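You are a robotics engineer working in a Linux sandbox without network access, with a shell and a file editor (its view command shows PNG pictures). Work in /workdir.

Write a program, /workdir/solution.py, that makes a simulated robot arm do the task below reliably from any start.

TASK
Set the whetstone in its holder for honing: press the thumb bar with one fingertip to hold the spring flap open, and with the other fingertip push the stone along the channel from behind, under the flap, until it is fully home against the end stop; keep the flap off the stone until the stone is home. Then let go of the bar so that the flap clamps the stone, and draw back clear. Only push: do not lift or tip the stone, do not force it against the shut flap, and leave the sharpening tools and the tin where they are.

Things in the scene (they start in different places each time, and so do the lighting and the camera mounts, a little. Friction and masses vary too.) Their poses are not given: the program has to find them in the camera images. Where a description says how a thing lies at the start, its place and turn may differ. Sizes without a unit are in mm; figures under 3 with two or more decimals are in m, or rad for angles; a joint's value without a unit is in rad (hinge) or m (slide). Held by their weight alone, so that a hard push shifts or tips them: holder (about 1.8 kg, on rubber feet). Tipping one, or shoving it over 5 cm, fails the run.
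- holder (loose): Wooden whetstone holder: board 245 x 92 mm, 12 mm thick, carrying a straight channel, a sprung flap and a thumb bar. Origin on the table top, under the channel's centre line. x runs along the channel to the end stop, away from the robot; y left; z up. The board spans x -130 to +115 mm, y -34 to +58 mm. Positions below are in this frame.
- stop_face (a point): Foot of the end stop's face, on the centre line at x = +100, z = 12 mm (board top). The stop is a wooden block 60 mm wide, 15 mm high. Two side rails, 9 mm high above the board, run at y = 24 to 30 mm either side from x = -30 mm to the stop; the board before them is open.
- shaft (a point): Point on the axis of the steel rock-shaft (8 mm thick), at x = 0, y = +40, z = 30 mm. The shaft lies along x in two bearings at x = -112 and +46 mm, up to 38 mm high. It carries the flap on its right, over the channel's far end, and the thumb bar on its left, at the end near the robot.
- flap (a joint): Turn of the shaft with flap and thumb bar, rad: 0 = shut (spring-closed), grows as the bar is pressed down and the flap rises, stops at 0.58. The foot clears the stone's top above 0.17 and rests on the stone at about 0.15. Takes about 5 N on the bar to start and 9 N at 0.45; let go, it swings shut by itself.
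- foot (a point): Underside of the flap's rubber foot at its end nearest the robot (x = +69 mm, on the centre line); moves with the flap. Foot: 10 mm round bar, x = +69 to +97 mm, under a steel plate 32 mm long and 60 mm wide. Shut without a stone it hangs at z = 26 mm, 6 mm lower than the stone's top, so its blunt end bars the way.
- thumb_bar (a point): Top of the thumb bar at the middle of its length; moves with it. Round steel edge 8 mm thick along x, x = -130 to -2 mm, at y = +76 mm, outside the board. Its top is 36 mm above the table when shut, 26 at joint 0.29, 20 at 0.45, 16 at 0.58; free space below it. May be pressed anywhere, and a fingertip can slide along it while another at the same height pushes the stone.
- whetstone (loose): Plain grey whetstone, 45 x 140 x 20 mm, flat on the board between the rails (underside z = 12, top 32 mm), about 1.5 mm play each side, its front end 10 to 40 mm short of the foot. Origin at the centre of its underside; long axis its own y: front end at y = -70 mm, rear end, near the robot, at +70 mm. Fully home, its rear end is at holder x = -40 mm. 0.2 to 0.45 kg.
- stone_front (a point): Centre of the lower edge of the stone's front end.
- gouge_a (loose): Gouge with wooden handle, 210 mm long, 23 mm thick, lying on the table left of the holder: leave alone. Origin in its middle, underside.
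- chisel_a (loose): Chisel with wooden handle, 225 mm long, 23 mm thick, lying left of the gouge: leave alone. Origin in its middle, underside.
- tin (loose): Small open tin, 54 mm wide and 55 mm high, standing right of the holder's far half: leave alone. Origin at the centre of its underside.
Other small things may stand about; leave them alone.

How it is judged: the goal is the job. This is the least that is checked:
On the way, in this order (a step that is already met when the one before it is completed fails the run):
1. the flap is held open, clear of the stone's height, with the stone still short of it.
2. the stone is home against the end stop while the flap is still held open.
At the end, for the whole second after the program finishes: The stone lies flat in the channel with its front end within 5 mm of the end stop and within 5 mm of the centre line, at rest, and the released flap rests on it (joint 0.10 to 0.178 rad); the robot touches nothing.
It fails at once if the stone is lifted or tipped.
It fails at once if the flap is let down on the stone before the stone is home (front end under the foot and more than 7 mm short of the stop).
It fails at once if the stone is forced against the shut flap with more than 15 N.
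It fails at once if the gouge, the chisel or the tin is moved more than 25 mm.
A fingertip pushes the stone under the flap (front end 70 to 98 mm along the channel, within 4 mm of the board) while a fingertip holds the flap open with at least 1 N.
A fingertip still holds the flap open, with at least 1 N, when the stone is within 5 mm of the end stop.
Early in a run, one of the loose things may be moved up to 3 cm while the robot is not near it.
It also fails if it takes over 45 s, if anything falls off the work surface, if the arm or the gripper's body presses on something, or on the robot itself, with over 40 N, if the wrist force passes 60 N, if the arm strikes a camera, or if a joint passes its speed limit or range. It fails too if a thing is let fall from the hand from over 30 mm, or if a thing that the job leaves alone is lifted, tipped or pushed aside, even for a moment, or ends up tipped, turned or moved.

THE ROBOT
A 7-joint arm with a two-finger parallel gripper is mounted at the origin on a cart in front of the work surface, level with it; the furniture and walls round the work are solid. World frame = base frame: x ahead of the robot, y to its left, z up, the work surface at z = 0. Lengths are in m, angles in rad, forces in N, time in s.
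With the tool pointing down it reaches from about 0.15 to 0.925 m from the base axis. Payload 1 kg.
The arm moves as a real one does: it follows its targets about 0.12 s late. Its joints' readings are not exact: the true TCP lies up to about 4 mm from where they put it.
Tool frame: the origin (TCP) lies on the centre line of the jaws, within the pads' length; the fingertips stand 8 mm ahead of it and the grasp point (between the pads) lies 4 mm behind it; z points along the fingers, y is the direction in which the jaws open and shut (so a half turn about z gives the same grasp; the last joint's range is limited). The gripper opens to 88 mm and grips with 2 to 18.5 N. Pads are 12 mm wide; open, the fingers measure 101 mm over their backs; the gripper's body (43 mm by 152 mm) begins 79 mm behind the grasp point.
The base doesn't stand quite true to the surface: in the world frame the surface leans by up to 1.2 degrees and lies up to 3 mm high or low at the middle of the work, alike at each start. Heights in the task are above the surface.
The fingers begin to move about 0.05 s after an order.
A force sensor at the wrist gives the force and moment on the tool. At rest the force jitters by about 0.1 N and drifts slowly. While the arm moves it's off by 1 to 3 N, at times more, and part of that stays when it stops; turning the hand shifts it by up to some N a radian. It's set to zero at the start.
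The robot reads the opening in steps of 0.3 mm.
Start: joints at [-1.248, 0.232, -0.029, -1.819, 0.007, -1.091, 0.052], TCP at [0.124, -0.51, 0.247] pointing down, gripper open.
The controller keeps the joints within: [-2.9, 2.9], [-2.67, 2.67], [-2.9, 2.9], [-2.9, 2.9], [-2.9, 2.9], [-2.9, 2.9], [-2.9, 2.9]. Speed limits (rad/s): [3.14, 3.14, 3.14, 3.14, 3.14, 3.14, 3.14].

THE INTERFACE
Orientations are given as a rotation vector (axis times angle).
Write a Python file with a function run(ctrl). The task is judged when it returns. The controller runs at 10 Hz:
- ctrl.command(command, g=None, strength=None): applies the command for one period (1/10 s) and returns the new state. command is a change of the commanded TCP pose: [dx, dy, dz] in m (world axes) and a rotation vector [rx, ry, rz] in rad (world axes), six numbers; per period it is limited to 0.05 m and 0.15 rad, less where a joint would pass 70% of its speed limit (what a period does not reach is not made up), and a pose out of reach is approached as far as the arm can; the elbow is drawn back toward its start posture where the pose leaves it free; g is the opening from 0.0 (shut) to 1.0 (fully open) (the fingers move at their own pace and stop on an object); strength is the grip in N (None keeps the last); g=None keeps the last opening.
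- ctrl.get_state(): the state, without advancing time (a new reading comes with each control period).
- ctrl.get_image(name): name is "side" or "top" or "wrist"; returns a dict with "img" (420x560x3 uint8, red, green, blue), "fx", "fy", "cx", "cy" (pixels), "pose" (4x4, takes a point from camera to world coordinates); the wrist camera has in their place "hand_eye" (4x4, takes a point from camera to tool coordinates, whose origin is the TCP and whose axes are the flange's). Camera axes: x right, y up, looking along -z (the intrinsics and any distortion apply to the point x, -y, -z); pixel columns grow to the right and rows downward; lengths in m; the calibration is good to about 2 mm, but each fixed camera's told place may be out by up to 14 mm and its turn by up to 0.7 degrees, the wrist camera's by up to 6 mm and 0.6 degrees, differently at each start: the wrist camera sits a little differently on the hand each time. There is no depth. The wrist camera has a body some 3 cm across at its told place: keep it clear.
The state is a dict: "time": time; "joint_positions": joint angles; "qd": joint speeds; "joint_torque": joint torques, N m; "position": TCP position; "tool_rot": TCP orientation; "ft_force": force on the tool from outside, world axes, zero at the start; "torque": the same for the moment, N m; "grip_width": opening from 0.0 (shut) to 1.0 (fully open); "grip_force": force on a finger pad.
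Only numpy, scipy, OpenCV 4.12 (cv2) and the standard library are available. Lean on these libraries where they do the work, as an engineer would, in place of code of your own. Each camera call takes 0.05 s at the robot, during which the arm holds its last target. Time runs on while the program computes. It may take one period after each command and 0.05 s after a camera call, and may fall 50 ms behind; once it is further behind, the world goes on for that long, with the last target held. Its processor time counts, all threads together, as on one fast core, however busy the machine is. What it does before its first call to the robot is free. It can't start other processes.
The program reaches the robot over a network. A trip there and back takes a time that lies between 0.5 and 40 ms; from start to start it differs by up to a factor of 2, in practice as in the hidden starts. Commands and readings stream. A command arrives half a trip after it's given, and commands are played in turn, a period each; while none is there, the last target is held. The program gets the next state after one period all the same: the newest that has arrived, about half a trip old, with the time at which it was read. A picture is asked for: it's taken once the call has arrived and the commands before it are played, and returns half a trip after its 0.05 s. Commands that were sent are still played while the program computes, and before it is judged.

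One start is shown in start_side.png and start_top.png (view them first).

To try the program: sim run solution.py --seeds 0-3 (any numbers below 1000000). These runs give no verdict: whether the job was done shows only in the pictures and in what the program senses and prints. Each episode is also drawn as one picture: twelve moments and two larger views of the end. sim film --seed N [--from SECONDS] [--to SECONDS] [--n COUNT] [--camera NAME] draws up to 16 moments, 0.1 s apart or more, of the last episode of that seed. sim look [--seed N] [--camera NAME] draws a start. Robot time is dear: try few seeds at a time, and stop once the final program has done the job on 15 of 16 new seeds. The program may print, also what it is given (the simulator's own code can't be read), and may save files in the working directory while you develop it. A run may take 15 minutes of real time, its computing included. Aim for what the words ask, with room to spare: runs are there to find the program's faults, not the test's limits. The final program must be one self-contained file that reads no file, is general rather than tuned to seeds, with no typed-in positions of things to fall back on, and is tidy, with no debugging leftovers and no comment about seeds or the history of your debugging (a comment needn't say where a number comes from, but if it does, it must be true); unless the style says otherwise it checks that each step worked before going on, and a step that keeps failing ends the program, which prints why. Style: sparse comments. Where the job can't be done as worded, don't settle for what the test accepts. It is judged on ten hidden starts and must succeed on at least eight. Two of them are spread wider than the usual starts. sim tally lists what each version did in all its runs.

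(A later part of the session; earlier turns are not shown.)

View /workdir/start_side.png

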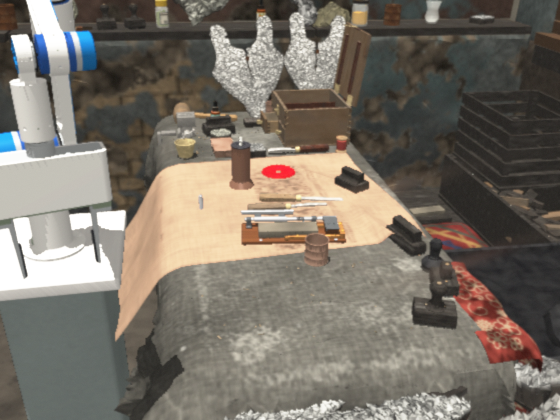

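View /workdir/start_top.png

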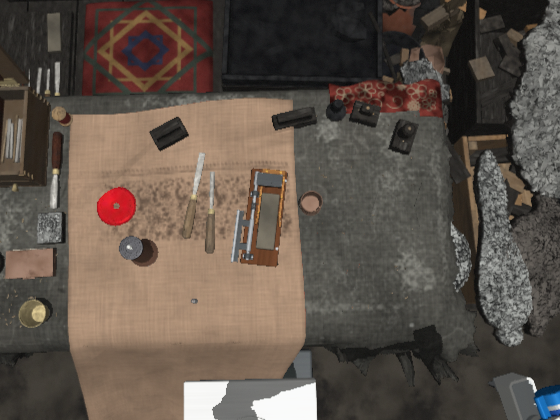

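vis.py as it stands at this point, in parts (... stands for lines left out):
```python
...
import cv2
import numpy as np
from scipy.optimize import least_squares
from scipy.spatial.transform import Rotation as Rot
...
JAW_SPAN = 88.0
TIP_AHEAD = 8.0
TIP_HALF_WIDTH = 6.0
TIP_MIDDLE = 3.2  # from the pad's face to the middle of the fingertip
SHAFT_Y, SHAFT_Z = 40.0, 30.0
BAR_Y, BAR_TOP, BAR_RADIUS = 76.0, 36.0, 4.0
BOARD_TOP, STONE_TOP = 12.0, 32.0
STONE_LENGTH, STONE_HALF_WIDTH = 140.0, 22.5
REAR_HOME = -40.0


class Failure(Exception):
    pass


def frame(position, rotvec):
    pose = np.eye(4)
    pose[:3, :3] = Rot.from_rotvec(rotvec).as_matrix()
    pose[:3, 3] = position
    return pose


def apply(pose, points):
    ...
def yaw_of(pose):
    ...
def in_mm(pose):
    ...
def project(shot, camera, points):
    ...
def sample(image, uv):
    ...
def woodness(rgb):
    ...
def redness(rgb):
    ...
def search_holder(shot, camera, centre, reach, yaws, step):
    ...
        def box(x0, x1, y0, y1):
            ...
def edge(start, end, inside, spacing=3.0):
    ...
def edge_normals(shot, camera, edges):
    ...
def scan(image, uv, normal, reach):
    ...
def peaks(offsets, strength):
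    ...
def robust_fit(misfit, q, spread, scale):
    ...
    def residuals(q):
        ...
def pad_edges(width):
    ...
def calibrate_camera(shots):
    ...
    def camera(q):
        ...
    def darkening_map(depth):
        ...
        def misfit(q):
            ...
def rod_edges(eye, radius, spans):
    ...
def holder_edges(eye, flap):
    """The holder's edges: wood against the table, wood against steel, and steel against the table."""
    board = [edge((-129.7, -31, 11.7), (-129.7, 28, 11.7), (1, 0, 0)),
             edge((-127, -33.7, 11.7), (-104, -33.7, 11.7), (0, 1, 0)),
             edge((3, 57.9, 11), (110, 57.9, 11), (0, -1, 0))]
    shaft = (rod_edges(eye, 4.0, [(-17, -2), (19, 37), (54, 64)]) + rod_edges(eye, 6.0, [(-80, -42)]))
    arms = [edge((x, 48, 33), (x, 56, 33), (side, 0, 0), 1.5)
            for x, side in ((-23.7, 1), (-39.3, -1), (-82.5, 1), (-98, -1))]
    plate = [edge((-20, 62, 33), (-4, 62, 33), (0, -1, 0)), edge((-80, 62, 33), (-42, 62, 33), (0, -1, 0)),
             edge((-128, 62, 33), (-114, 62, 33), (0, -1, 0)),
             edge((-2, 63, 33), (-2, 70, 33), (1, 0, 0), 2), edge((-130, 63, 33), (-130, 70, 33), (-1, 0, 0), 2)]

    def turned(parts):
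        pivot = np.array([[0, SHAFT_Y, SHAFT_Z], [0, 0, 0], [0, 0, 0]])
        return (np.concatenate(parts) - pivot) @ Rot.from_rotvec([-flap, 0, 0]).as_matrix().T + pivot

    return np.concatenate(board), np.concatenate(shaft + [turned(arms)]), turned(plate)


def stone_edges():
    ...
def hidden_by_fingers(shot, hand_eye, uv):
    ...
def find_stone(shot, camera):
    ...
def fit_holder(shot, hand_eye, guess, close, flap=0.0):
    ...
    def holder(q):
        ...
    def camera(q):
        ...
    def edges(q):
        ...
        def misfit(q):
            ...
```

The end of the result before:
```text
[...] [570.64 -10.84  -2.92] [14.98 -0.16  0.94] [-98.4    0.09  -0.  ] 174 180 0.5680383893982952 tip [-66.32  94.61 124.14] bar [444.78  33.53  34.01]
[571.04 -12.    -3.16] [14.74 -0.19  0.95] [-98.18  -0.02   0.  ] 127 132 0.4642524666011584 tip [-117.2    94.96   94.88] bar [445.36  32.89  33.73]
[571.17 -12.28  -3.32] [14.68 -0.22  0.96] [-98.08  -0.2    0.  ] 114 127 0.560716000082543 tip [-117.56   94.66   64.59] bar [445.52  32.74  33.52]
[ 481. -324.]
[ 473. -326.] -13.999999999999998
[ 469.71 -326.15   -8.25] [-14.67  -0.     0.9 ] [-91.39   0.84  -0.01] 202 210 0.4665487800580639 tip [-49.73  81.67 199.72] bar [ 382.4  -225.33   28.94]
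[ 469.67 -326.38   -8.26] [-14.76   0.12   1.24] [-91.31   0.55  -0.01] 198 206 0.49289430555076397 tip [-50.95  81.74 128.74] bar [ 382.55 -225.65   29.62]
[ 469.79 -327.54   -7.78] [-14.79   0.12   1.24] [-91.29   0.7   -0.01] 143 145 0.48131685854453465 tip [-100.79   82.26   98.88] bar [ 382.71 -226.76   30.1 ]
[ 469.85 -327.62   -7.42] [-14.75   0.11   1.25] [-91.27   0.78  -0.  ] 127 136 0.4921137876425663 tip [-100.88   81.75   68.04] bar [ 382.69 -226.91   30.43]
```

```bash
cd /workdir; cat > mot.py <<'E'


class Arm:
    """Streams poses to the controller and keeps track of the pose last commanded."""

    def __init__(self, ctrl):
        self.ctrl = ctrl
        self.state = ctrl.get_state()
        self.target = self.pose()
        self.force_zero = np.zeros(3)

    def pose(self):
        return frame(1000 * np.asarray(self.state["position"]), self.state["tool_rot"])

    def width(self):
        return JAW_SPAN * self.state["grip_width"]

    def force(self):
        return self.state["ft_force"] - self.force_zero

    def step(self, pose):
        turn = Rot.from_matrix(pose[:3, :3] @ self.target[:3, :3].T).as_rotvec()
        shift = (pose[:3, 3] - self.target[:3, 3]) / 1000
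        self.state = self.ctrl.command(np.r_[shift, turn], OPENING / JAW_SPAN, GRIP_STRENGTH)
        self.target = pose

    def wait(self, periods):
        for _ in range(periods):
            self.step(self.target)

    def zero_force(self):
        readings = []
        for _ in range(3):
            self.wait(1)
            readings.append(self.state["ft_force"])
        self.force_zero = np.mean(readings, 0)

    def move(self, goal, speed):
        start = self.target
        shift = goal[:3, 3] - start[:3, 3]
        turn = Rot.from_matrix(start[:3, :3].T @ goal[:3, :3]).as_rotvec()
        periods = int(np.ceil(10 * max(np.linalg.norm(shift) / speed, np.linalg.norm(turn) / 0.6, 0.3)))
        for share in (1 - np.cos(np.linspace(0, np.pi, periods + 1)[1:])) / 2:
            pose = start @ frame([0, 0, 0], share * turn)
            pose[:3, 3] += share * shift
            self.step(pose)
        self.wait(4)

    def look(self):
        shot = self.ctrl.get_image("wrist")
        self.state = self.ctrl.get_state()
        return dict(shot, tool=self.pose(), width=self.width())


class Job:
    """The steps of the task. Places are those of the fingertip on the thumb bar, in the holder frame."""

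    def __init__(self, ctrl):
        self.ctrl = ctrl
        self.arm = Arm(ctrl)
        self.holder = self.hand_eye = self.rear = None
        self.sag = np.zeros(3)
        self.bar_top = BAR_TOP

    def tip_in_tool(self):
        return np.array([0, -(OPENING / 2 + TIP_MIDDLE), TIP_AHEAD])

    def tip(self, pose=None):
        return apply(np.linalg.inv(self.holder) @ (self.arm.pose() if pose is None else pose), self.tip_in_tool())

    def force(self):
        return self.arm.force() @ self.holder[:3, :3]

    def hand_at(self, place):
        return self.holder @ frame(place + self.sag, [np.pi, 0, 0]) @ frame(-self.tip_in_tool(), [0, 0, 0])

    def refit(self, close, flap=0.0):
        self.holder, self.rear = fit_holder(self.arm.look(), self.hand_eye, self.holder, close, flap)

    def survey(self):
        top = self.ctrl.get_image("top")
        camera = in_mm(top["pose"])
        middle = camera[:3, 3] - camera[:3, 2] * camera[2, 3] / camera[2, 2]
        self.holder = search_holder(top, camera, middle, 600, np.radians(np.arange(-60, 61, 4)), 3)
        self.arm.move(self.hand_at([-50, BAR_Y, 200]), 220)
        shot = self.arm.look()
        self.hand_eye = calibrate_camera([shot])
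        yaws = yaw_of(self.holder) + np.radians(np.arange(-20, 21, 2))
        guess = search_holder(shot, shot["tool"] @ self.hand_eye, self.holder[:2, 3], 80, yaws, 2)
        self.holder, self.rear = fit_holder(shot, self.hand_eye, guess, close=False)
        self.arm.move(self.hand_at([-65, BAR_Y, 125]), 100)
        self.refit(close=False)

    def start_x(self):
        return self.rear - TIP_HALF_WIDTH - 5

    def line_up(self):
        for _ in range(4):
            self.arm.move(self.hand_at([self.start_x(), bar_line(BAR_TOP), HOVER]), 80)
            self.refit(close=True)
            error = self.tip() - [self.start_x(), bar_line(BAR_TOP), HOVER]
            self.sag = self.tip(self.arm.target) - self.tip()
            print('line', error, self.sag)
            if abs(error[0]) < 1.5 and abs(error[1]) < 0.6:
                return
        raise Failure("the fingertip would not line up with the thumb bar")

    def press(self):
        self.arm.zero_force()
        x = self.start_x()
        for z in np.arange(HOVER - 1.2, PRESS, -1.2):
            self.arm.step(self.hand_at([x, bar_line(z), z]))
            self.log('dn')
        for _ in range(4):
            self.arm.wait(1); self.log('w')
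        self.refit(True, flap_angle(self.tip()[2]))
        self.log('fit')

    def log(self, k):
        print(k, round(self.arm.state['time'], 2), self.tip(self.arm.target), self.tip(), self.force(), round(self.arm.width(), 1), round(self.rear, 1))

    def push(self):
        x = self.start_x()
        n = 0
        while x < -44:
            x += 2 if x < -54 else 0.6
            self.arm.step(self.hand_at([x, bar_line(PRESS), PRESS]))
            self.log('p')
            n += 1
            if n % 12 == 0:
                self.arm.wait(3)
                self.refit(True, flap_angle(self.tip()[2]))
                self.log('fit')
        for _ in range(4):
            self.arm.wait(1); self.log('w')
        self.refit(True, flap_angle(self.tip()[2]))
        self.log('fit')
        x -= 4
        self.arm.move(self.hand_at([x, bar_line(PRESS), PRESS]), 10)
        self.log('back')
        for z in np.arange(PRESS, 40, 1.5):
            self.arm.step(self.hand_at([x, bar_line(z), z]))
            self.log('up')
        self.arm.move(self.hand_at([-50, BAR_Y, 140]), 100)
        self.refit(False, 0.15)
        self.log('end')


OPENING, GRIP_STRENGTH, HOVER, PRESS = 68.0, 18.5, 48.0, 22.0


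def flap_angle(tip_z):
    reach = np.array([BAR_Y - SHAFT_Y, BAR_TOP - BAR_RADIUS - SHAFT_Z])
    rise = min(tip_z, BAR_TOP) - BAR_RADIUS - SHAFT_Z
    return np.arctan2(reach[1], reach[0]) - np.arcsin(rise / np.linalg.norm(reach))


def bar_line(tip_z):
    """Holder y at which the fingertip rides the bar: a little inboard, where a plate backs it up."""
    return SHAFT_Y + (BAR_Y - SHAFT_Y) * np.cos(flap_angle(tip_z)) - 0.3


def run(ctrl):
    np.set_printoptions(precision=1, suppress=True)
    job = Job(ctrl)
    job.survey()
    job.line_up()
    job.press()
    job.push()
E
cat > wrap.py <<'E'

import pickle as _pk
_run=run
def run(ctrl):
    global DEBUG
    L=[]
    def dbg(k,*a):
        if k=='cal': print('  cal',np.round(a[0][:3],1),np.round(np.degrees(a[0][3:]),2).tolist(),np.sum(abs(a[1])<1.2),a[2]); return
        H,q,good,v,m,shot,cam,E,found=a
        print('  fit',np.round(H[:3,3],1),np.round(np.degrees(Rot.from_matrix(H[:3,:3]).as_euler('ZYX')),2).tolist(),np.round(q[6:8],1),good.sum(),v.sum())
        L.append(a)
    DEBUG=dbg
    try: _run(ctrl)
    finally:
        import time
        _pk.dump(L,open('/workdir/d/r_%d.pk'%(time.time()*1000),'wb'))
E
cat > show.py <<'E'
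import sys,glob,pickle
from vis import *
L=pickle.load(open(sorted(glob.glob('d/r_*'))[int(sys.argv[1])],'rb'));out=[]
for H,q,good,vv,m,shot,cam,E,found in L:
    c=cv2.resize(shot['img'][:400,190:520,::-1],None,fx=1.5,fy=1.5)
    for p,g,v in zip(project(shot,cam,E[:,0]),good,vv):
        if v: cv2.circle(c,tuple(((p-[190,0]+.5)*1.5).astype(int)),1,(0,255,0) if g else (255,0,0),-1)
    out.append(c)
while len(out)%4: out.append(out[0]*0)
cv2.imwrite('m.png',np.vstack([np.hstack(out[i:i+4]) for i in range(0,len(out),4)]))
E
cat vis.py mot.py wrap.py > t.py; sim run t.py --seeds 2; python3 show.py -1
```

View /workdir/m.png

```text
seed 2: ran (19.31 s, 0.12 s of it while the program computed)
  peaks (forces smoothed over 0.04 s; joint_speed as a share of its limit): {'wrist_N': 15.7, 'joint_speed': 0.14}
  printed:
      cal [-1.1  5.   0.7] [0.0, 0.25, 0.12] 86 88
      fit [ 469.7 -326.    -8.6] [-14.67, -0.05, 1.06] [-91.3   0.8] 203 213
      fit [ 469.4 -326.8   -8.8] [-14.77, 0.15, 1.02] [-91.4   0.5] 186 195
      fit [ 469.3 -327.9   -8.1] [-14.84, 0.14, 1.03] [-91.2   0.7] 121 131
    line [-0.8  0.6 -0.1] [ 0.3  0.3 -0.6]
      fit [ 469.5 -327.9   -7.8] [-14.83, 0.11, 1.03] [-91.2   0.9] 123 132
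    line [ 0.3 -0.2 -0.1] [-0.2  0.5 -0.7]
    dn 6.59 [-102.4   76.2   46.1] [-102.    75.6   47.8] [ 0.   0.  -0.1] 67.8 -91.2
    dn 6.69 [-102.4   76.2   44.9] [-101.8   75.6   47.1] [ 0.   0.  -0.3] 67.8 -91.2
    dn 6.79 [-102.4   76.2   43.7] [-101.5   75.5   46.1] [ 0.3  0.3 -0.3] 67.8 -91.2
    dn 6.89 [-102.4   76.2   42.5] [-101.2   75.4   44.9] [0.4 0.1 0.2] 67.8 -91.2
    dn 6.99 [-102.4   76.2   41.3] [-101.4   75.5   43.6] [ 0.1 -0.2  0. ] 67.8 -91.2
    dn 7.09 [-102.4   76.2   40.1] [-101.8   75.6   42.3] [ 0.  -0.  -0.2] 67.8 -91.2
    dn 7.19 [-102.4   76.2   38.9] [-101.9   75.6   41. ] [ 0.3  0.  -0.1] 67.8 -91.2
    dn 7.29 [-102.4   76.2   37.7] [-102.    75.7   39.8] [-0.1 -0.2  0.1] 67.8 -91.2
    dn 7.39 [-102.4   76.2   36.5] [-102.1   75.7   38.6] [-0.3  0.1  0.4] 67.8 -91.2
    dn 7.49 [-102.4   76.2   35.3] [-102.    75.7   37.9] [-1.2  1.   5.2] 68.2 -91.2
    dn 7.59 [-102.4   76.1   34.1] [-102.    75.8   36.8] [-1.3  1.   5.6] 68.2 -91.2
    dn 7.69 [-102.4   76.1   32.9] [-101.7   75.8   35.6] [-1.   1.2  4.9] 68.2 -91.2
    dn 7.79 [-102.4   76.    31.7] [-101.4   75.8   34.5] [-0.6  1.   5.5] 68.2 -91.2
    dn 7.89 [-102.4   75.8   30.5] [-101.2   75.7   33.4] [-0.1  0.5  5.5] 68.2 -91.2
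    dn 7.99 [-102.4   75.7   29.3] [-101.    75.7   32.3] [-0.4  1.   5.7] 68.2 -91.2
    dn 8.09 [-102.4   75.4   28.1] [-100.8   75.5   31.2] [-0.5  1.6  6.2] 68.2 -91.2
    dn 8.19 [-102.4   75.2   26.9] [-100.6   75.4   30. ] [-0.1  1.9  6.8] 68.2 -91.2
    dn 8.29 [-102.4   74.9   25.7] [-100.5   75.2   28.9] [-0.6  2.   7. ] 68.2 -91.2
    dn 8.39 [-102.4   74.5   24.5] [-100.4   74.9   27.7] [-0.1  2.   7.1] 68.2 -91.2
    dn 8.49 [-102.4   74.1   23.3] [-100.3   74.6   26.6] [0.1 1.7 7.4] 68.2 -91.2
    dn 8.59 [-102.4   73.7   22.1] [-100.2   74.3   25.4] [0.2 1.5 7.7] 68.2 -91.2
    w 8.69 [-102.4   73.7   22.1] [-100.2   74.    24.4] [0.2 1.5 7.8] 68.2 -91.2
    w 8.79 [-102.4   73.7   22.1] [-100.2   73.9   24.1] [0.4 1.5 6.9] 68.2 -91.2
    w 8.89 [-102.4   73.7   22.1] [-100.2   73.9   24.1] [0.3 1.7 7.9] 68.2 -91.2
    w 8.99 [-102.4   73.7   22.1] [-100.3   73.8   24. ] [0.4 1.6 8. ] 68.2 -91.2
      fit [ 469.2 -328.2   -8.7] [-14.8, 0.12, 1.03] [-91.4   0.5] 104 123
    fit 9.04 [-102.1   74.1   23. ] [-100.    74.3   24.9] [0.9 1.5 8. ] 68.2 -91.4
    p 9.14 [-100.5   73.4   21.3] [-100.1   74.2   24.7] [0.7 1.4 8.1] 68.2 -91.4
    p 9.24 [-98.5  73.4  21.3] [-99.9  73.8  23.4] [-0.5  1.6  8.6] 68.2 -91.4
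    p 9.34 [-96.5  73.4  21.3] [-99.2  73.6  22.6] [-1.7  1.3  7.8] 68.2 -91.4
    p 9.44 [-94.5  73.4  21.3] [-98.2  73.5  22.3] [-2.3  1.2  7.9] 68.2 -91.4
    p 9.54 [-92.5  73.4  21.3] [-96.9  73.5  22.2] [-2.6  1.2  8.7] 68.2 -91.4
    p 9.64 [-90.5  73.4  21.3] [-95.7  73.4  22.1] [-3.9  1.5 10.7] 68.2 -91.4
    p 9.74 [-88.5  73.4  21.3] [-94.4  73.4  21.9] [-4.6  1.5  9.4] 68.2 -91.4
    p 9.84 [-86.5  73.4  21.3] [-92.9  73.4  21.8] [-5.4  1.   9.7] 68.2 -91.4
    p 9.94 [-84.5  73.4  21.3] [-91.3  73.4  21.7] [-5.5  0.7  8.8] 68.2 -91.4
    p 10.04 [-82.5  73.4  21.3] [-89.5  73.4  21.6] [-5.5  2.  10.4] 68.2 -91.4
    p 10.14 [-80.5  73.4  21.3] [-87.6  73.4  21.5] [-5.8  1.4  9.1] 68.2 -91.4
    p 10.24 [-78.5  73.4  21.3] [-85.6  73.5  21.5] [-5.6  0.6  8.7] 68.2 -91.4
      fit [ 469.8 -327.7   -8.4] [-14.69, 0.16, 1.02] [-76.5   0.5] 98 125
    fit 10.6 [-78.8  72.9  20.9] [-81.6  73.1  21.6] [-3.6  1.6  8.2] 68.2 -76.5
    p 10.7 [-76.5  73.4  21.3] [-81.1  73.2  21.7] [-3.6  1.5  8.2] 68.2 -76.5
    p 10.8 [-74.5  73.4  21.3] [-79.8  73.4  21.8] [-3.8  1.2  8.9] 68.2 -76.5
    p 10.9 [-72.5  73.4  21.3] [-78.3  73.5  21.8] [-4.2  1.3  9.6] 68.2 -76.5
    p 11.0 [-70.5  73.4  21.3] [-76.6  73.5  21.8] [-5.   1.   8.6] 68.2 -76.5
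    p 11.1 [-68.5  73.4  21.3] [-74.9  73.4  21.7] [-5.3  1.7 10. ] 68.2 -76.5
    p 11.2 [-66.5  73.4  21.3] [-73.2  73.4  21.7] [-5.8  1.8  9.9] 68.2 -76.5
    p 11.3 [-64.5  73.4  21.3] [-71.5  73.4  21.6] [-6.4  1.8 10. ] 68.2 -76.5
    p 11.4 [-62.5  73.4  21.3] [-69.8  73.4  21.5] [-6.3  1.7 10. ] 68.2 -76.5
    p 11.5 [-60.5  73.4  21.3] [-68.2  73.4  21.4] [-6.8  1.8  9.6] 68.2 -76.5
    p 11.6 [-58.5  73.4  21.3] [-66.7  73.3  21.3] [-7.   1.7  9.5] 68.2 -76.5
    p 11.7 [-56.5  73.4  21.3] [-65.3  73.3  21.2] [-8.   1.9 10.1] 68.2 -76.5
    p 11.8 [-54.5  73.4  21.3] [-63.9  73.2  21. ] [-8.   1.7  9.8] 68.2 -76.5
      fit [ 470.  -327.4   -8.5] [-14.66, 0.14, 1.03] [-56.5   0.3] 93 119
    fit 12.15 [-54.6  73.   21.4] [-61.7  72.8  21. ] [-7.4  2.   9.1] 68.2 -56.5
    p 12.25 [-52.5  73.4  21.3] [-61.6  72.8  21. ] [-8.2  1.7 10.2] 68.2 -56.5
    p 12.35 [-51.9  73.4  21.3] [-60.6  72.8  20.9] [-8.2  1.6  9.9] 68.2 -56.5
    p 12.45 [-51.3  73.4  21.3] [-59.7  72.8  20.9] [-7.   1.6  9.2] 68.2 -56.5
    p 12.55 [-50.7  73.4  21.3] [-59.   72.8  20.9] [-7.9  1.8  8.5] 68.2 -56.5
    p 12.65 [-50.1  73.4  21.3] [-58.9  72.8  20.8] [-9.1  1.7 10.6] 68.2 -56.5
    p 12.75 [-49.5  73.4  21.3] [-58.3  72.8  20.8] [-8.8  1.9 10.4] 68.2 -56.5
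    p 12.85 [-48.9  73.4  21.3] [-57.8  72.8  20.8] [-8.9  2.2  9.2] 68.2 -56.5
    p 12.95 [-48.3  73.4  21.3] [-57.7  72.8  20.7] [-9.4  1.6 10.6] 68.2 -56.5
    p 13.05 [-47.7  73.4  21.3] [-57.1  72.7  20.6] [-9.5  2.  10.6] 68.2 -56.5
    p 13.15 [-47.1  73.4  21.3] [-56.5  72.7  20.6] [-8.9  2.3  8.8] 68.2 -56.5
    p 13.25 [-46.5  73.4  21.3] [-56.4  72.7  20.5] [-10.3   2.   10.9] 68.2 -56.5
    p 13.35 [-45.9  73.4  21.3] [-55.8  72.7  20.5] [-9.9  1.8  9.7] 68.2 -56.5
      fit [ 470.1 -327.3   -8.4] [-14.65, 0.12, 1.04] [-50.6   0.2] 89 119
    fit 13.7 [-46.   73.3  21.2] [-55.8  72.6  20.3] [-10.5   1.8  10.8] 68.2 -50.6
    p 13.8 [-45.3  73.4  21.3] [-55.8  72.6  20.3] [-10.7   1.9  10.9] 68.2 -50.6
    p 13.9 [-44.7  73.4  21.3] [-55.3  72.5  20.3] [-8.5  2.1  9.5] 68.2 -50.6
    p 14.0 [-44.1  73.4  21.3] [-55.1  72.5  20.2] [-10.9   1.8  10.8] 68.2 -50.6
    w 14.1 [-44.1  73.4  21.3] [-54.9  72.5  20.1] [-9.9  1.5  9.8] 68.2 -50.6
    w 14.2 [-44.1  73.4  21.3] [-54.4  72.5  20.2] [-10.2   1.9   9.9] 68.2 -50.6
    w 14.3 [-44.1  73.4  21.3] [-54.4  72.5  20.2] [-10.1   2.   10.1] 68.2 -50.6
    w 14.4 [-44.1  73.4  21.3] [-54.4  72.5  20.2] [-10.2   1.9   9.9] 68.2 -50.6
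      fit [ 470.1 -327.2   -8.4] [-14.66, 0.1, 1.04] [-49.2  -0.1] 89 122
    fit 14.46 [-44.2  73.3  21.3] [-54.4  72.4  20.2] [-10.2   2.1  10.1] 68.2 -49.2
    back 15.26 [-48.1  73.4  21.3] [-53.9  72.5  20.3] [-7.   1.9  8.6] 68.2 -49.2
    up 15.36 [-48.1  73.4  21.3] [-53.9  72.5  20.3] [-7.   1.8  8.7] 68.2 -49.2
    up 15.46 [-48.1  74.   22.8] [-53.9  72.5  20.5] [-7.2  2.   8.2] 68.2 -49.2
    up 15.56 [-48.1  74.5  24.3] [-53.9  72.8  21.4] [-7.1  1.9  8. ] 68.2 -49.2
    up 15.66 [-48.1  74.9  25.8] [-53.9  73.2  22.8] [-6.6  1.5  7.8] 68.2 -49.2
    up 15.76 [-48.1  75.3  27.3] [-53.9  73.6  24.3] [-6.5  1.2  8. ] 68.2 -49.2
    up 15.86 [-48.1  75.6  28.8] [-53.9  74.   25.7] [-6.   0.4  7.7] 68.2 -49.2
    up 15.96 [-48.1  75.8  30.3] [-54.   74.2  27.1] [-5.2  0.2  7.5] 67.8 -49.2
    up 16.06 [-48.1  76.   31.8] [-53.9  74.4  28.6] [-5.6 -0.2  7.1] 67.8 -49.2
    up 16.16 [-48.1  76.1  33.3] [-53.9  74.6  30. ] [-5.8 -0.7  6.4] 67.8 -49.2
    up 16.26 [-48.1  76.2  34.8] [-53.9  74.6  31.5] [-5.3 -0.6  5.9] 67.8 -49.2
    up 16.36 [-48.1  76.2  36.3] [-53.9  74.7  32.9] [-5.1 -0.8  5.9] 67.8 -49.2
    up 16.46 [-48.1  76.2  37.8] [-53.2  74.9  33.8] [-2.8 -0.1 -2.3] 67.8 -49.2
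      fit [ 470.2 -326.5   -6.7] [-14.74, -0.31, 1.04] [-47.7   0.5] 180 186
    end 18.01 [-49.2  75.7 138. ] [-49.1  75.3 138.4] [-0.   0.  -0.2] 67.8 -47.7
seed 2 drawn, picture: /workdir/pics/film_4_2.png
1 run
```

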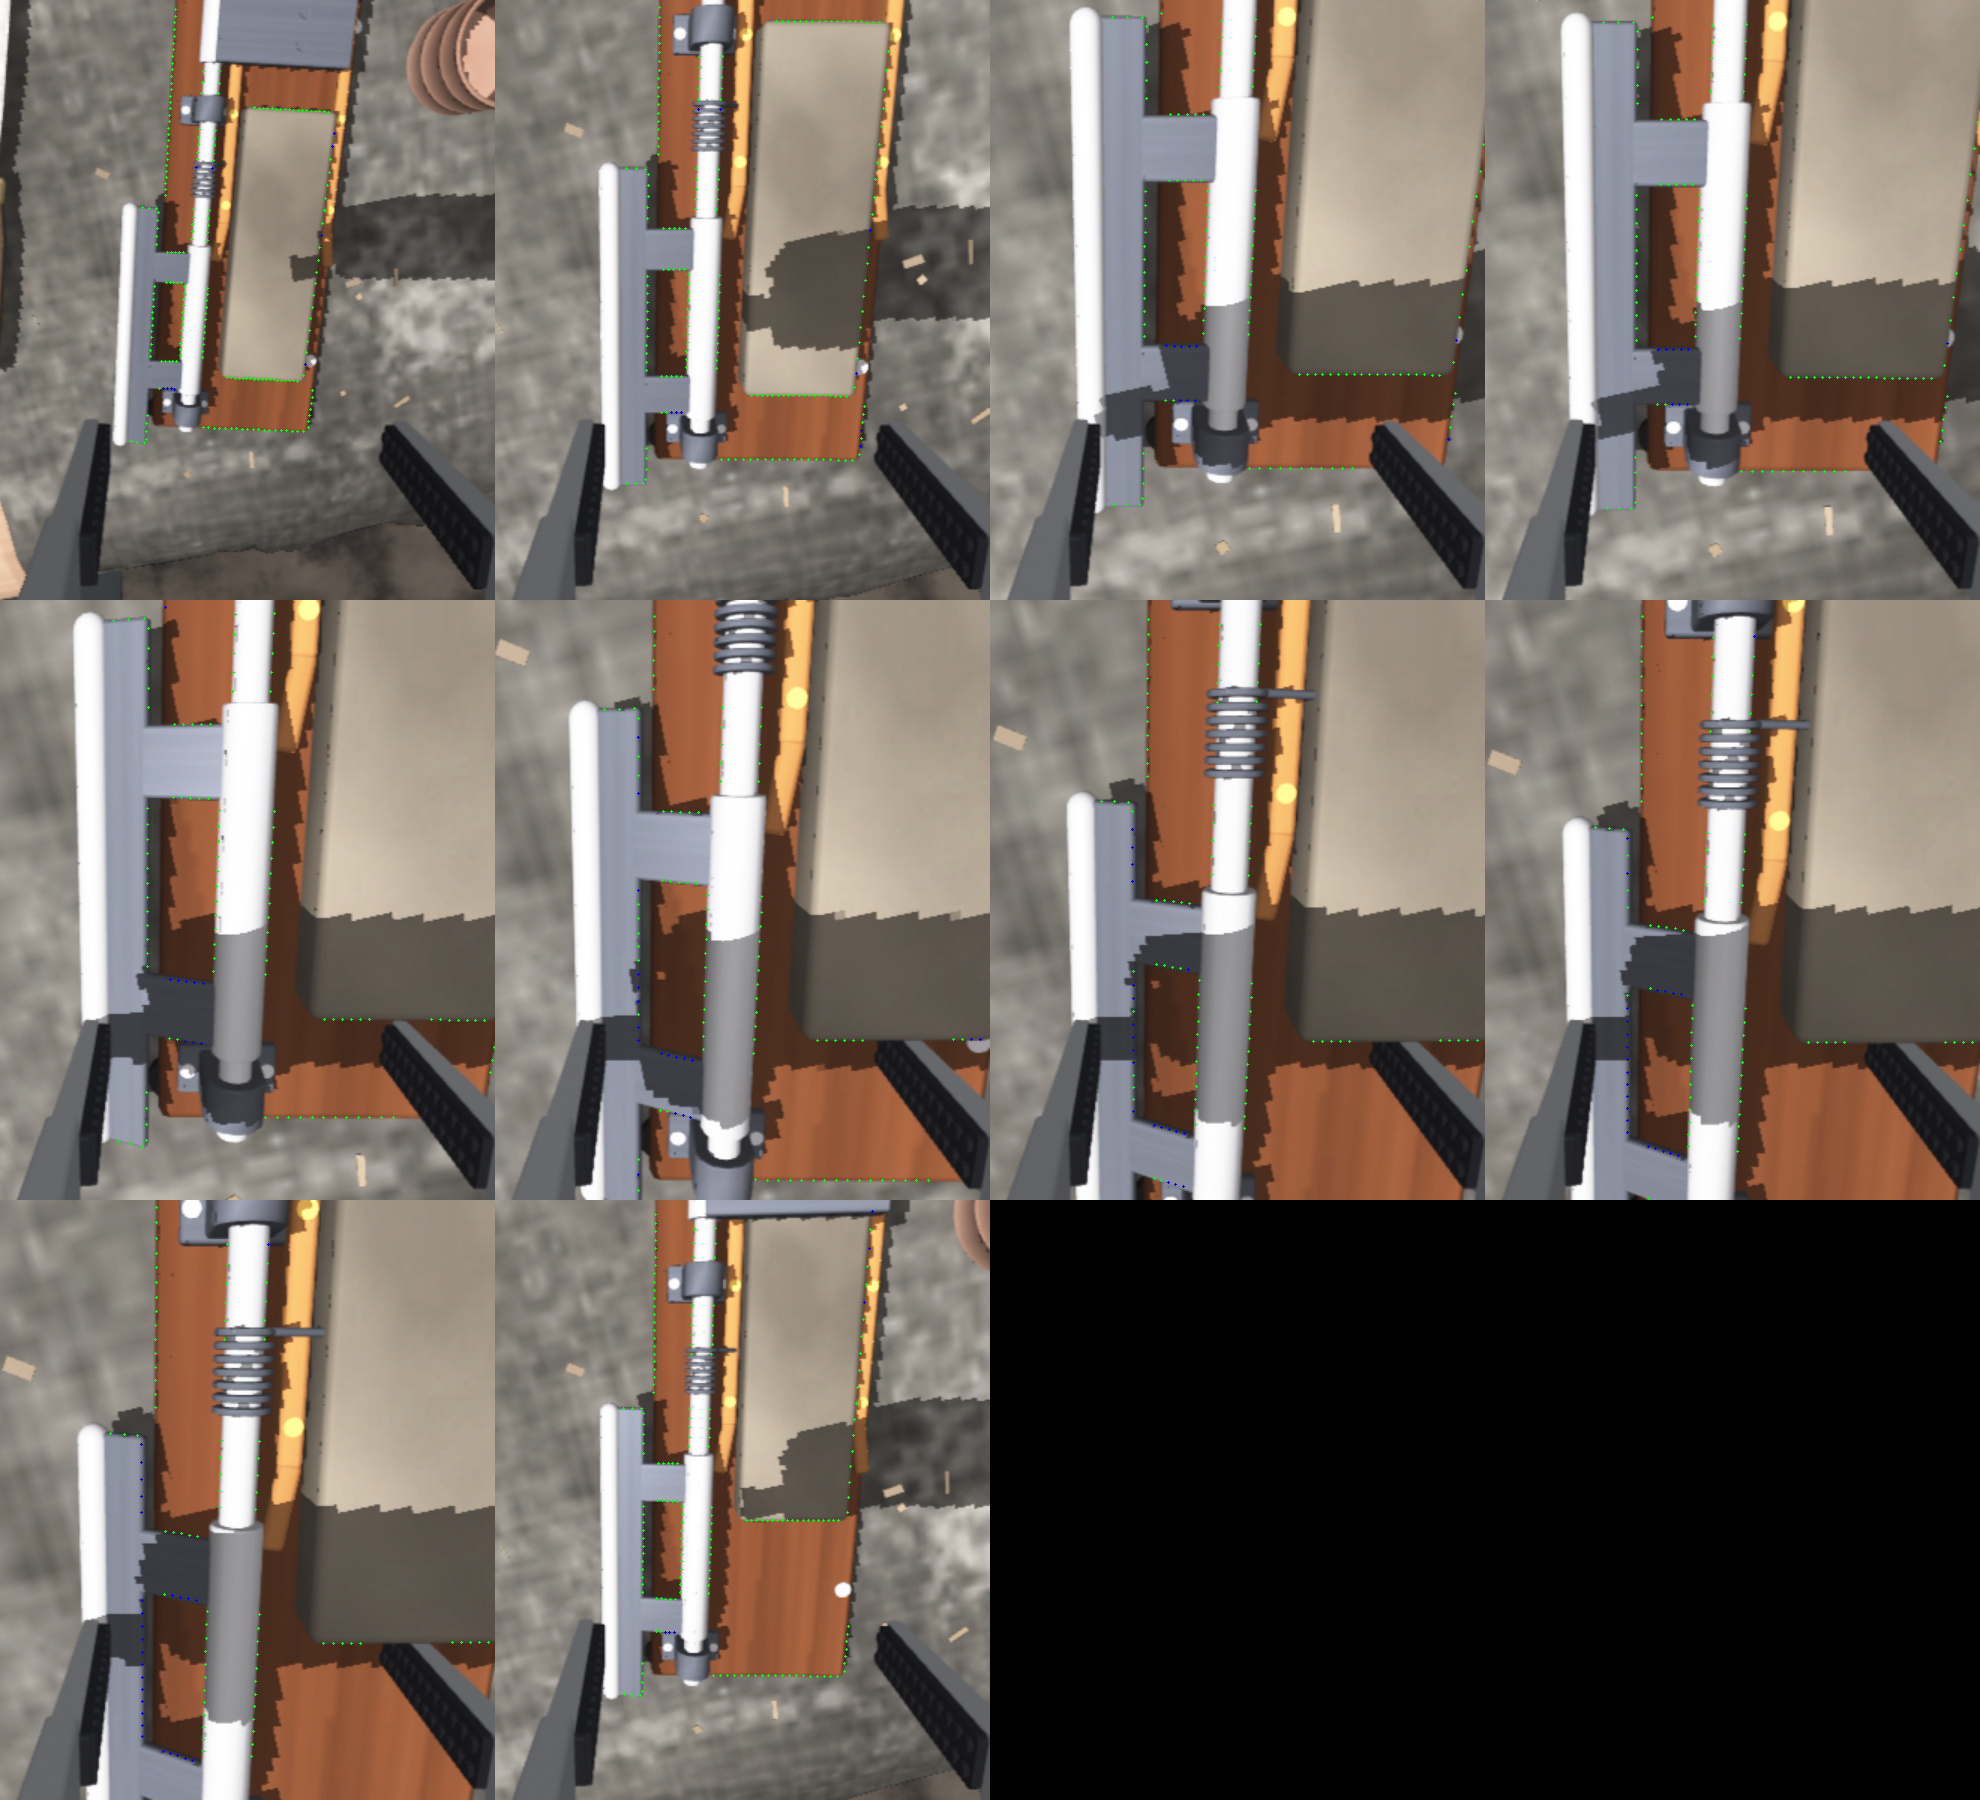

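```bash
cd /workdir; python3 - <<'E'
s=open('vis.py').read()
s=s.replace('''REAR_HOME = -40.0
''','''REAR_HOME = -40.0
FLAP_ON_STONE = 0.15  # rad

OPENING = 68.0  # one fingertip on the bar, the other on the channel's centre line
GRIP_STRENGTH = 18.5  # N
HOVER, PRESS = 49.0, 22.5  # heights of the fingertips
TOUCH_FORCE, HOLD_FORCE, FORCE_LIMIT = 2.5, 3.0, 22.0  # N
''')
s=s.replace('''    arms = [edge((x, 48, 33), (x, 56, 33), (side, 0, 0), 1.5)
            for x, side in ((-23.7, 1), (-39.3, -1), (-82.5, 1), (-98, -1))]
''','''    arms = []
    for x, side in ((-23.5, 1), (-39.0, -1), (-83.0, 1), (-98.0, -1)):
        z = 30 if (eye[0] - x) * side > 0 else 33
        arms.append(edge((x, 48, z), (x, 56, z), (side, 0, 0), 1.5))
''')
open('vis.py','w').write(s)
s=open('mot.py').read()
a=s.index('class Job')
s=s[:a]+'''def flap_angle(tip_z):
    across, up = BAR_Y - SHAFT_Y, BAR_TOP - BAR_RADIUS - SHAFT_Z
    rise = min(tip_z, BAR_TOP) - BAR_RADIUS - SHAFT_Z
    return np.arctan2(up, across) - np.arcsin(rise / np.hypot(across, up))


def on_bar(x, z):
    """The place on, or above, the thumb bar's crest, which swings inward as the bar goes down."""
    angle = flap_angle(z)
    y = SHAFT_Y + (BAR_Y - SHAFT_Y) * np.cos(angle) + (BAR_TOP - BAR_RADIUS - SHAFT_Z) * np.sin(angle)
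    return np.array([x, y - 0.3, z])


class Job:
    """The steps of the task. Places are those of the fingertip on the thumb bar, in the holder frame."""

    def __init__(self, ctrl):
        self.ctrl = ctrl
        self.arm = Arm(ctrl)
        self.holder = self.hand_eye = self.rear = None
        self.tip_in_tool = np.array([0, -(OPENING / 2 + TIP_MIDDLE), TIP_AHEAD])
        self.sag = np.zeros(3)  # how far the command must lead, since the arm gives under load
        self.x = None

    def tip(self, pose=None):
        pose = self.arm.pose() if pose is None else pose
        return apply(np.linalg.inv(self.holder) @ pose, self.tip_in_tool)

    def force(self):
        return self.arm.force() @ self.holder[:3, :3]

    def hand_at(self, place):
        return self.holder @ frame(place + self.sag, [np.pi, 0, 0]) @ frame(-self.tip_in_tool, [0, 0, 0])

    def refit(self, close, flap=0.0):
        self.holder, self.rear = fit_holder(self.arm.look(), self.hand_eye, self.holder, close, flap)

    def survey(self):
        top = self.ctrl.get_image("top")
        camera = in_mm(top["pose"])
        middle = camera[:3, 3] - camera[:3, 2] * camera[2, 3] / camera[2, 2]
        self.holder = search_holder(top, camera, middle, 600, np.radians(np.arange(-60, 61, 4)), 3)
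        self.arm.move(self.hand_at([-50, BAR_Y, 200]), 220)
        shot = self.arm.look()
        self.hand_eye = calibrate_camera([shot])
        yaws = yaw_of(self.holder) + np.radians(np.arange(-20, 21, 2))
        guess = search_holder(shot, shot["tool"] @ self.hand_eye, self.holder[:2, 3], 80, yaws, 2)
        self.holder, self.rear = fit_holder(shot, self.hand_eye, guess, close=False)
        self.arm.move(self.hand_at([-65, BAR_Y, 125]), 100)
        self.refit(close=False)

    def line_up(self):
        self.x = self.rear - TIP_HALF_WIDTH - 6
        place = on_bar(self.x, HOVER)
        for _ in range(4):
            self.arm.move(self.hand_at(place), 80)
            self.refit(close=True)
            self.sag = self.tip(self.arm.target) - self.tip()
            error = np.abs(self.tip() - place)
            self.log('line')
            if error[0] < 1.5 and error[1] < 0.7:
                return
        raise Failure("the fingertip would not line up with the thumb bar")

    def press(self):
        """Feel for the bar, take the fingertips' height from the touch, and press the flap open."""
        self.arm.zero_force()
        z = HOVER
        while self.force()[2] < TOUCH_FORCE:
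            z -= 1.0
            if z < BAR_TOP - 9:
                raise Failure("the fingertip missed the thumb bar")
            self.arm.step(self.hand_at(on_bar(self.x, z)))
        self.log('touch')
        surplus = self.tip()[2] - BAR_TOP
        if abs(surplus) > 6:
            raise Failure("the fingertip met something that is not the thumb bar")
        self.tip_in_tool[2] += surplus
        for z in np.linspace(z - surplus, PRESS, 10)[1:]:
            self.arm.step(self.hand_at(on_bar(self.x, z)))
            self.log('dn')
        self.arm.wait(2)
        for _ in range(4):
            self.slide(0)
        self.refit(True, flap_angle(self.tip()[2]))

    def slide(self, advance):
        """One period along the pressed bar, steering the fingertip onto its crest."""
        self.x += advance
        place = on_bar(self.x, PRESS)
        self.sag[1:] = np.clip(self.sag[1:] + 0.2 * (place - self.tip())[1:], -7, 7)
        self.arm.step(self.hand_at(place))
        self.log('s')
        if self.force()[2] < HOLD_FORCE:
            raise Failure("the fingertip came off the thumb bar")
        if np.abs(self.force()).max() > FORCE_LIMIT:
            raise Failure("the push met too much resistance")

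    def check(self):
        for _ in range(3):
            self.slide(0)
        self.refit(True, flap_angle(self.tip()[2]))

    def push(self):
        home = REAR_HOME - TIP_HALF_WIDTH
        while self.tip()[0] < home - 10:
            goal = min(self.tip()[0] + 22, home - 9)
            while self.tip()[0] < goal:
                self.slide(1.8)
            self.check()
        for _ in range(3):
            track = []
            while len(track) < 6 or track[-1] - track[-6] > 0.7:
                self.slide(0.8)
                track.append(self.tip()[0])
                if track[-1] > home + 4:
                    break
            self.check()
            if self.rear > REAR_HOME - 1.8:
                return
        raise Failure("the stone stopped short")

    def release(self):
        back = self.tip()[0] - 2
        while self.tip()[0] > back:
            self.slide(-1.5)
        x = self.tip()[0]
        for z in np.arange(PRESS, HOVER, 1.5):
            self.x += np.clip(x - self.x, -1, 1)
            self.arm.step(self.hand_at(on_bar(self.x, z)))
            self.log('up')
        self.sag[:] = 0
        self.arm.move(self.hand_at([-50, BAR_Y, 150]), 100)
        self.refit(False, FLAP_ON_STONE)
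        self.log('end')

    def log(self, k):
        print(k, round(self.arm.state['time'], 1), self.tip(self.arm.target), self.tip(), self.force(), round(self.arm.width(), 1), round(self.rear, 1))


def run(ctrl):
    np.set_printoptions(precision=1, suppress=True)
    job = Job(ctrl)
    job.survey()
    job.line_up()
    job.press()
    job.push()
    job.release()
'''
open('mot.py','w').write(s)
E
cat vis.py mot.py wrap.py > t.py; sim run t.py --seeds 2; python3 show.py -1
```

```text
seed 2: ran (21.1 s, 0.12 s of it while the program computed)
  peaks (forces smoothed over 0.04 s; joint_speed as a share of its limit): {'wrist_N': 23.2, 'joint_speed': 0.14}
  printed:
      cal [-1.1  5.   0.7] [0.0, 0.25, 0.12] 86 88
      fit [ 469.5 -325.9   -8.3] [-14.64, -0.4, 1.01] [-91.    0.7] 202 213
      fit [ 469.1 -326.8   -8.7] [-14.69, -0.08, 0.84] [-91.1   0.6] 185 195
      fit [ 469.3 -328.    -7.8] [-14.85, -0.08, 0.84] [-91.1   0.8] 122 132
    line 5.4 [-103.8   76.5   48.1] [-104.1   76.3   48.6] [-0.2  0.4  0.2] 67.8 -91.1
    touch 6.9 [-102.8   76.    36.4] [-101.8   75.3   38.8] [-0.6  0.6  5.3] 67.8 -91.1
    dn 7.0 [-102.8   76.    32.3] [-101.8   75.4   35.2] [-1.1  1.1  5.3] 68.2 -91.1
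    dn 7.1 [-102.8   76.    31. ] [-101.8   75.6   34. ] [-0.9  1.   5.6] 68.2 -91.1
    dn 7.2 [-102.8   75.8   29.7] [-101.9   75.7   32.7] [-1.2  1.1  6. ] 68.2 -91.1
    dn 7.3 [-102.8   75.7   28.4] [-101.9   75.7   31.4] [-1.4  1.6  5.9] 68.2 -91.1
    dn 7.4 [-102.8   75.5   27.1] [-101.7   75.7   30.1] [-0.8  1.2  5.4] 68.2 -91.1
    dn 7.5 [-102.8   75.2   25.8] [-101.4   75.5   28.9] [0.  1.2 7. ] 68.2 -91.1
    dn 7.6 [-102.8   74.9   24.5] [-101.2   75.4   27.7] [-0.1  1.5  5.6] 68.2 -91.1
    dn 7.7 [-102.8   74.6   23.2] [-101.1   75.1   26.4] [-0.2  1.5  5.7] 68.2 -91.1
    dn 7.8 [-102.8   74.2   21.9] [-101.    74.9   25.2] [-0.2  1.6  7.2] 68.2 -91.1
    s 8.1 [-102.8   74.    21.7] [-101.    74.4   23.6] [0.4 1.7 7.6] 68.2 -91.1
    s 8.2 [-102.8   73.9   21.4] [-101.    74.4   23.5] [0.5 1.8 7.8] 68.2 -91.1
    s 8.3 [-102.8   73.8   21.2] [-101.1   74.3   23.2] [0.6 1.7 7.5] 68.2 -91.1
    s 8.4 [-102.8   73.7   21.1] [-101.1   74.3   23. ] [0.4 1.8 7.8] 68.2 -91.1
      fit [ 469.3 -328.2   -8. ] [-14.81, -0.1, 0.85] [-91.1   0.8] 102 123
    s 8.6 [-101.    73.6   21. ] [-101.1   74.4   23. ] [0.1 1.6 6.3] 68.2 -91.1
    s 8.7 [-99.2  73.5  20.9] [-100.9   74.3   22.4] [-1.5  1.8  7.8] 68.2 -91.1
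    s 8.8 [-97.4  73.4  20.9] [-100.5   74.1   21.9] [-2.5  1.9  8.3] 68.2 -91.1
    s 8.9 [-95.6  73.4  21. ] [-100.1   74.    21.5] [-3.6  1.7  7. ] 68.2 -91.1
    s 9.0 [-93.8  73.3  21.2] [-99.4  74.   21.4] [-5.1  1.9  8.4] 68.2 -91.1
    s 9.1 [-92.   73.3  21.4] [-98.9  74.   21.2] [-6.1  1.5  8.3] 68.2 -91.1
    s 9.2 [-90.2  73.3  21.7] [-98.2  74.   21.1] [-6.   1.8  6.5] 68.2 -91.1
    s 9.3 [-88.4  73.3  22. ] [-97.2  74.   21.1] [-7.2  1.8  8.1] 68.2 -91.1
    s 9.4 [-86.6  73.3  22.2] [-96.4  74.   21.2] [-8.6  1.8  8.5] 68.2 -91.1
    s 9.5 [-84.8  73.2  22.5] [-96.4  74.   21.1] [-10.5   2.    9.6] 68.2 -91.1
    s 9.6 [-83.   73.2  22.8] [-94.9  74.   21.1] [-9.4  1.9  7.3] 68.2 -91.1
    s 9.7 [-81.2  73.2  23.1] [-92.9  74.   21.3] [-8.9  2.2  7.2] 68.2 -91.1
    s 9.8 [-79.4  73.1  23.3] [-91.   74.1  21.5] [-9.2  2.   7.3] 68.2 -91.1
    s 9.9 [-77.6  73.1  23.5] [-89.   74.   21.8] [-8.9  2.2  6.9] 68.2 -91.1
    s 10.0 [-75.8  73.1  23.6] [-87.   74.   22.1] [-8.9  2.1  7.3] 68.2 -91.1
    s 10.1 [-74.   73.1  23.7] [-85.1  73.9  22.2] [-8.3  1.5  7.1] 68.2 -91.1
    s 10.2 [-72.2  73.1  23.8] [-83.3  73.7  22.4] [-8.8  0.9  7. ] 68.2 -91.1
    s 10.3 [-70.4  73.1  23.8] [-81.5  73.5  22.4] [-8.8  1.   7. ] 68.2 -91.1
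    s 10.4 [-68.6  73.2  23.8] [-79.7  73.3  22.5] [-9.4  1.1  7.6] 68.2 -91.1
    s 10.5 [-66.8  73.3  23.8] [-77.9  73.   22.6] [-8.9  0.4  7.1] 68.2 -91.1
    s 10.6 [-66.8  73.4  23.8] [-74.8  72.7  23. ] [-7.4  0.9  7.1] 68.2 -91.1
    s 10.7 [-66.8  73.7  23.7] [-74.   72.7  23.1] [-7.2  0.1  7.4] 67.8 -91.1
    s 10.8 [-66.8  73.9  23.6] [-74.   72.7  23.1] [-7.3 -0.2  7.3] 67.8 -91.1
      fit [ 469.3 -327.3   -7.8] [-14.59, -0.16, 0.86] [-68.4  -0.5] 118 136
    s 10.9 [-65.   74.3  23.5] [-73.4  72.2  22.9] [-7.7 -0.6  7.4] 67.8 -68.4
    s 11.0 [-63.2  74.6  23.4] [-73.1  72.3  22.8] [-8.8 -0.9  8.3] 67.8 -68.4
    s 11.1 [-61.4  74.9  23.4] [-72.7  72.4  22.7] [-10.1  -0.9   9.7] 67.8 -68.4
    s 11.2 [-59.6  75.2  23.3] [-71.2  72.5  22.6] [-10.4  -1.3   9.8] 67.8 -68.4
    s 11.3 [-57.8  75.5  23.3] [-69.   72.7  22.6] [-9.9 -1.1  8.9] 67.8 -68.4
    s 11.4 [-56.   75.7  23.3] [-67.3  72.9  22.6] [-9.4 -0.9  8.7] 67.8 -68.4
    s 11.5 [-54.2  75.9  23.3] [-65.9  72.9  22.5] [-10.7  -2.2   9.8] 67.8 -68.4
    s 11.6 [-52.4  76.1  23.3] [-64.1  72.9  22.5] [-9.9 -1.1  8.4] 67.8 -68.4
    s 11.7 [-50.6  76.3  23.3] [-62.4  73.   22.5] [-10.   -1.4   9.4] 67.8 -68.4
    s 11.8 [-48.8  76.5  23.3] [-60.6  73.1  22.4] [-9.5 -1.5  8.7] 67.8 -68.4
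    s 11.9 [-47.   76.7  23.3] [-58.9  73.2  22.4] [-9.5 -1.4  8.9] 67.8 -68.4
    s 12.0 [-45.2  76.8  23.3] [-57.1  73.3  22.4] [-9.5 -1.1  8.3] 67.8 -68.4
    s 12.1 [-43.4  76.9  23.3] [-55.4  73.4  22.4] [-9.8 -0.6  7.9] 67.8 -68.4
    s 12.2 [-41.6  77.   23.3] [-53.6  73.4  22.4] [-9.  -0.6  7.6] 67.8 -68.4
    s 12.3 [-41.6  77.1  23.4] [-51.8  73.5  22.4] [-8.9 -0.4  7.5] 67.8 -68.4
    s 12.4 [-41.6  77.2  23.4] [-51.7  73.5  22.4] [-9.7 -0.8  8.1] 67.8 -68.4
    s 12.5 [-41.6  77.3  23.4] [-51.7  73.5  22.4] [-9.8 -1.   8.1] 67.8 -68.4
      fit [ 469.1 -326.9   -7.5] [-14.62, -0.17, 0.87] [-46.    0.5] 116 128
    s 12.7 [-40.8  77.4  23.5] [-51.3  73.2  22.1] [-9.  -1.5  8.1] 67.8 -46.0
    s 12.8 [-40.   77.6  23.6] [-50.7  73.4  22.4] [-9.2 -1.1  7.1] 67.8 -46.0
    s 12.9 [-39.2  77.7  23.6] [-49.7  73.5  22.6] [-8.9 -0.9  7.2] 67.8 -46.0
    s 13.0 [-38.4  77.7  23.6] [-49.4  73.6  22.6] [-9.8 -1.3  8.4] 67.8 -46.0
    s 13.1 [-37.6  77.8  23.5] [-48.   73.8  22.7] [-8.8 -0.5  7.5] 67.8 -46.0
    s 13.2 [-36.8  77.8  23.5] [-47.7  73.8  22.7] [-10.4  -0.8   9.3] 67.8 -46.0
    s 13.3 [-36.   77.8  23.5] [-46.5  74.   22.7] [-9.4 -0.3  7.7] 67.8 -46.0
    s 13.4 [-35.2  77.8  23.4] [-45.9  74.1  22.6] [-10.2  -0.6   9.6] 67.8 -46.0
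    s 13.5 [-34.4  77.8  23.4] [-45.1  74.1  22.7] [-9.2 -0.1  8.1] 67.8 -46.0
    s 13.6 [-33.6  77.7  23.4] [-43.9  74.3  22.6] [-10.   -0.1   9.1] 67.8 -46.0
    s 13.7 [-32.8  77.6  23.3] [-43.9  74.3  22.6] [-11.1   0.3  10.8] 67.8 -46.0
    s 13.8 [-32.   77.6  23.3] [-43.8  74.3  22.6] [-12.3   0.8  12.3] 67.8 -46.0
    s 13.9 [-31.2  77.5  23.3] [-43.8  74.3  22.5] [-13.1   1.2  13. ] 67.8 -46.0
    s 14.0 [-30.4  77.4  23.3] [-43.8  74.2  22.4] [-14.1   1.2  13.8] 67.8 -46.0
    s 14.1 [-29.6  77.3  23.3] [-43.6  74.2  22.3] [-15.    2.1  15.5] 67.8 -46.0
    s 14.2 [-29.6  77.2  23.3] [-43.6  74.2  22.3] [-16.    2.3  16.3] 67.8 -46.0
    s 14.3 [-29.6  77.2  23.4] [-43.6  74.2  22.3] [-15.9   2.6  16.3] 67.8 -46.0
    s 14.4 [-29.6  77.1  23.4] [-43.6  74.2  22.3] [-15.9   2.5  16. ] 67.8 -46.0
      fit [ 469.1 -326.7   -7.2] [-14.66, -0.18, 0.88] [-38.3   1.7] 119 125
    s 14.6 [-31.1  77.1  23.5] [-43.6  74.   22.1] [-16.    2.5  15.9] 67.8 -38.3
    s 14.7 [-32.6  77.   23.6] [-43.6  74.   22.1] [-15.    2.1  15.7] 67.8 -38.3
    s 14.8 [-34.1  77.   23.7] [-43.7  74.   22.1] [-12.9   1.2  12.9] 67.8 -38.3
    s 14.8 [-35.6  77.   23.7] [-43.7  74.1  22.1] [-11.    0.1   9.6] 68.2 -38.3
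    s 14.9 [-37.1  76.9  23.8] [-43.8  74.1  22.1] [-8.9 -0.7  7. ] 67.8 -38.3
    s 15.1 [-38.6  76.9  23.9] [-43.9  74.2  22.4] [-7.1 -0.6  6.5] 67.8 -38.3
    s 15.2 [-40.1  76.8  23.9] [-43.9  74.2  22.8] [-5.9 -0.2  6.4] 67.8 -38.3
    s 15.2 [-41.6  76.8  23.9] [-43.9  74.3  23.2] [-4.7 -0.5  5.9] 67.8 -38.3
    s 15.3 [-43.1  76.7  23.7] [-44.   74.3  23.6] [-3.4 -0.4  5.9] 67.8 -38.3
    s 15.4 [-44.6  76.6  23.5] [-44.   74.3  23.9] [-1.7 -0.4  6.2] 67.8 -38.3
    s 15.6 [-46.1  76.5  23.2] [-44.1  74.3  24.2] [-0.7 -0.2  6.5] 67.8 -38.3
    s 15.7 [-47.6  76.4  22.9] [-44.1  74.4  24.4] [0.5 0.  6.7] 67.8 -38.3
    s 15.8 [-49.1  76.3  22.5] [-44.2  74.3  24.5] [1.5 0.1 6.9] 67.8 -38.3
    s 15.8 [-50.6  76.2  22.1] [-44.2  74.3  24.6] [2.7 0.1 7.2] 67.8 -38.3
    s 15.9 [-52.1  76.1  21.7] [-44.3  74.3  24.6] [4.2 0.2 7.1] 67.8 -38.3
    s 16.1 [-53.6  76.   21.3] [-44.3  74.3  24.6] [5.2 0.3 7.1] 67.8 -38.3
    s 16.1 [-55.1  75.9  20.8] [-44.4  74.3  24.6] [6.5 0.3 7. ] 67.8 -38.3
    s 16.2 [-56.6  75.8  20.4] [-44.5  74.3  24.6] [7.8 0.4 7.1] 67.8 -38.3
    s 16.4 [-58.1  75.8  20. ] [-44.9  74.3  24.6] [8.9 0.6 7.4] 67.8 -38.3
    s 16.4 [-59.6  75.7  19.6] [-46.2  74.3  24.2] [8.6 0.3 7. ] 67.8 -38.3
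    up 16.6 [-58.6  75.7  19.6] [-47.2  74.4  23.9] [8.5 0.4 7.3] 67.8 -38.3
    up 16.6 [-57.6  76.1  21.1] [-47.3  74.4  23.9] [8.3 0.5 7.4] 67.8 -38.3
    up 16.8 [-56.6  76.5  22.6] [-47.6  74.5  24.3] [8.  0.1 7. ] 67.8 -38.3
    up 16.9 [-55.6  76.9  24.1] [-47.6  74.7  25.5] [ 7.3 -0.5  6.7] 67.8 -38.3
    up 16.9 [-54.6  77.1  25.6] [-47.5  74.8  26.7] [ 6.4 -1.1  6.4] 67.8 -38.3
    up 17.1 [-53.6  77.3  27.1] [-47.4  74.9  27.9] [ 5.4 -1.7  6. ] 67.8 -38.3
    up 17.1 [-52.6  77.5  28.6] [-47.4  75.   29.1] [ 4.4 -1.7  5.6] 67.8 -38.3
    up 17.2 [-51.6  77.5  30.1] [-48.8  75.6  29.7] [ 2.  -0.3  1.7] 67.8 -38.3
    up 17.4 [-50.6  77.5  31.6] [-51.4  76.8  29.6] [0.3 0.6 0. ] 67.8 -38.3
    up 17.4 [-49.6  77.5  33.1] [-52.6  77.5  30.4] [ 0.2  0.1 -0.6] 67.8 -38.3
    up 17.6 [-48.6  77.5  34.6] [-52.1  77.6  32. ] [ 0.1  0.2 -0.2] 67.8 -38.3
    up 17.6 [-47.6  77.5  36.1] [-50.   77.3  34.2] [ 0.2 -0.3  0. ] 67.8 -38.3
    up 17.8 [-46.6  77.5  37.6] [-48.3  77.1  36.1] [-0.2 -0.2 -0.8] 67.8 -38.3
    up 17.9 [-45.9  77.5  39.1] [-47.   77.   37.9] [-0.   0.1 -0. ] 67.8 -38.3
    up 17.9 [-45.9  77.5  40.6] [-46.2  76.9  39.5] [-0.  -0.1 -0.2] 67.8 -38.3
    up 18.1 [-45.9  77.5  42.1] [-45.9  77.   41. ] [ 0.3 -0.   0.1] 67.8 -38.3
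    up 18.1 [-45.9  77.5  43.6] [-45.8  77.   42.5] [ 0.2  0.  -0.5] 67.8 -38.3
    up 18.2 [-45.9  77.5  45.1] [-45.7  77.1  44.1] [0.2 0.3 0.1] 67.8 -38.3
      fit [ 469.8 -326.4   -7. ] [-14.7, -0.56, 0.94] [-39.2   1.5] 176 186
    end 19.8 [-49.6  75.6 150.1] [-49.6  75.3 150.5] [-0.   0.  -0.2] 67.8 -39.2
seed 2 drawn, picture: /workdir/pics/film_5_2.png
1 run
```

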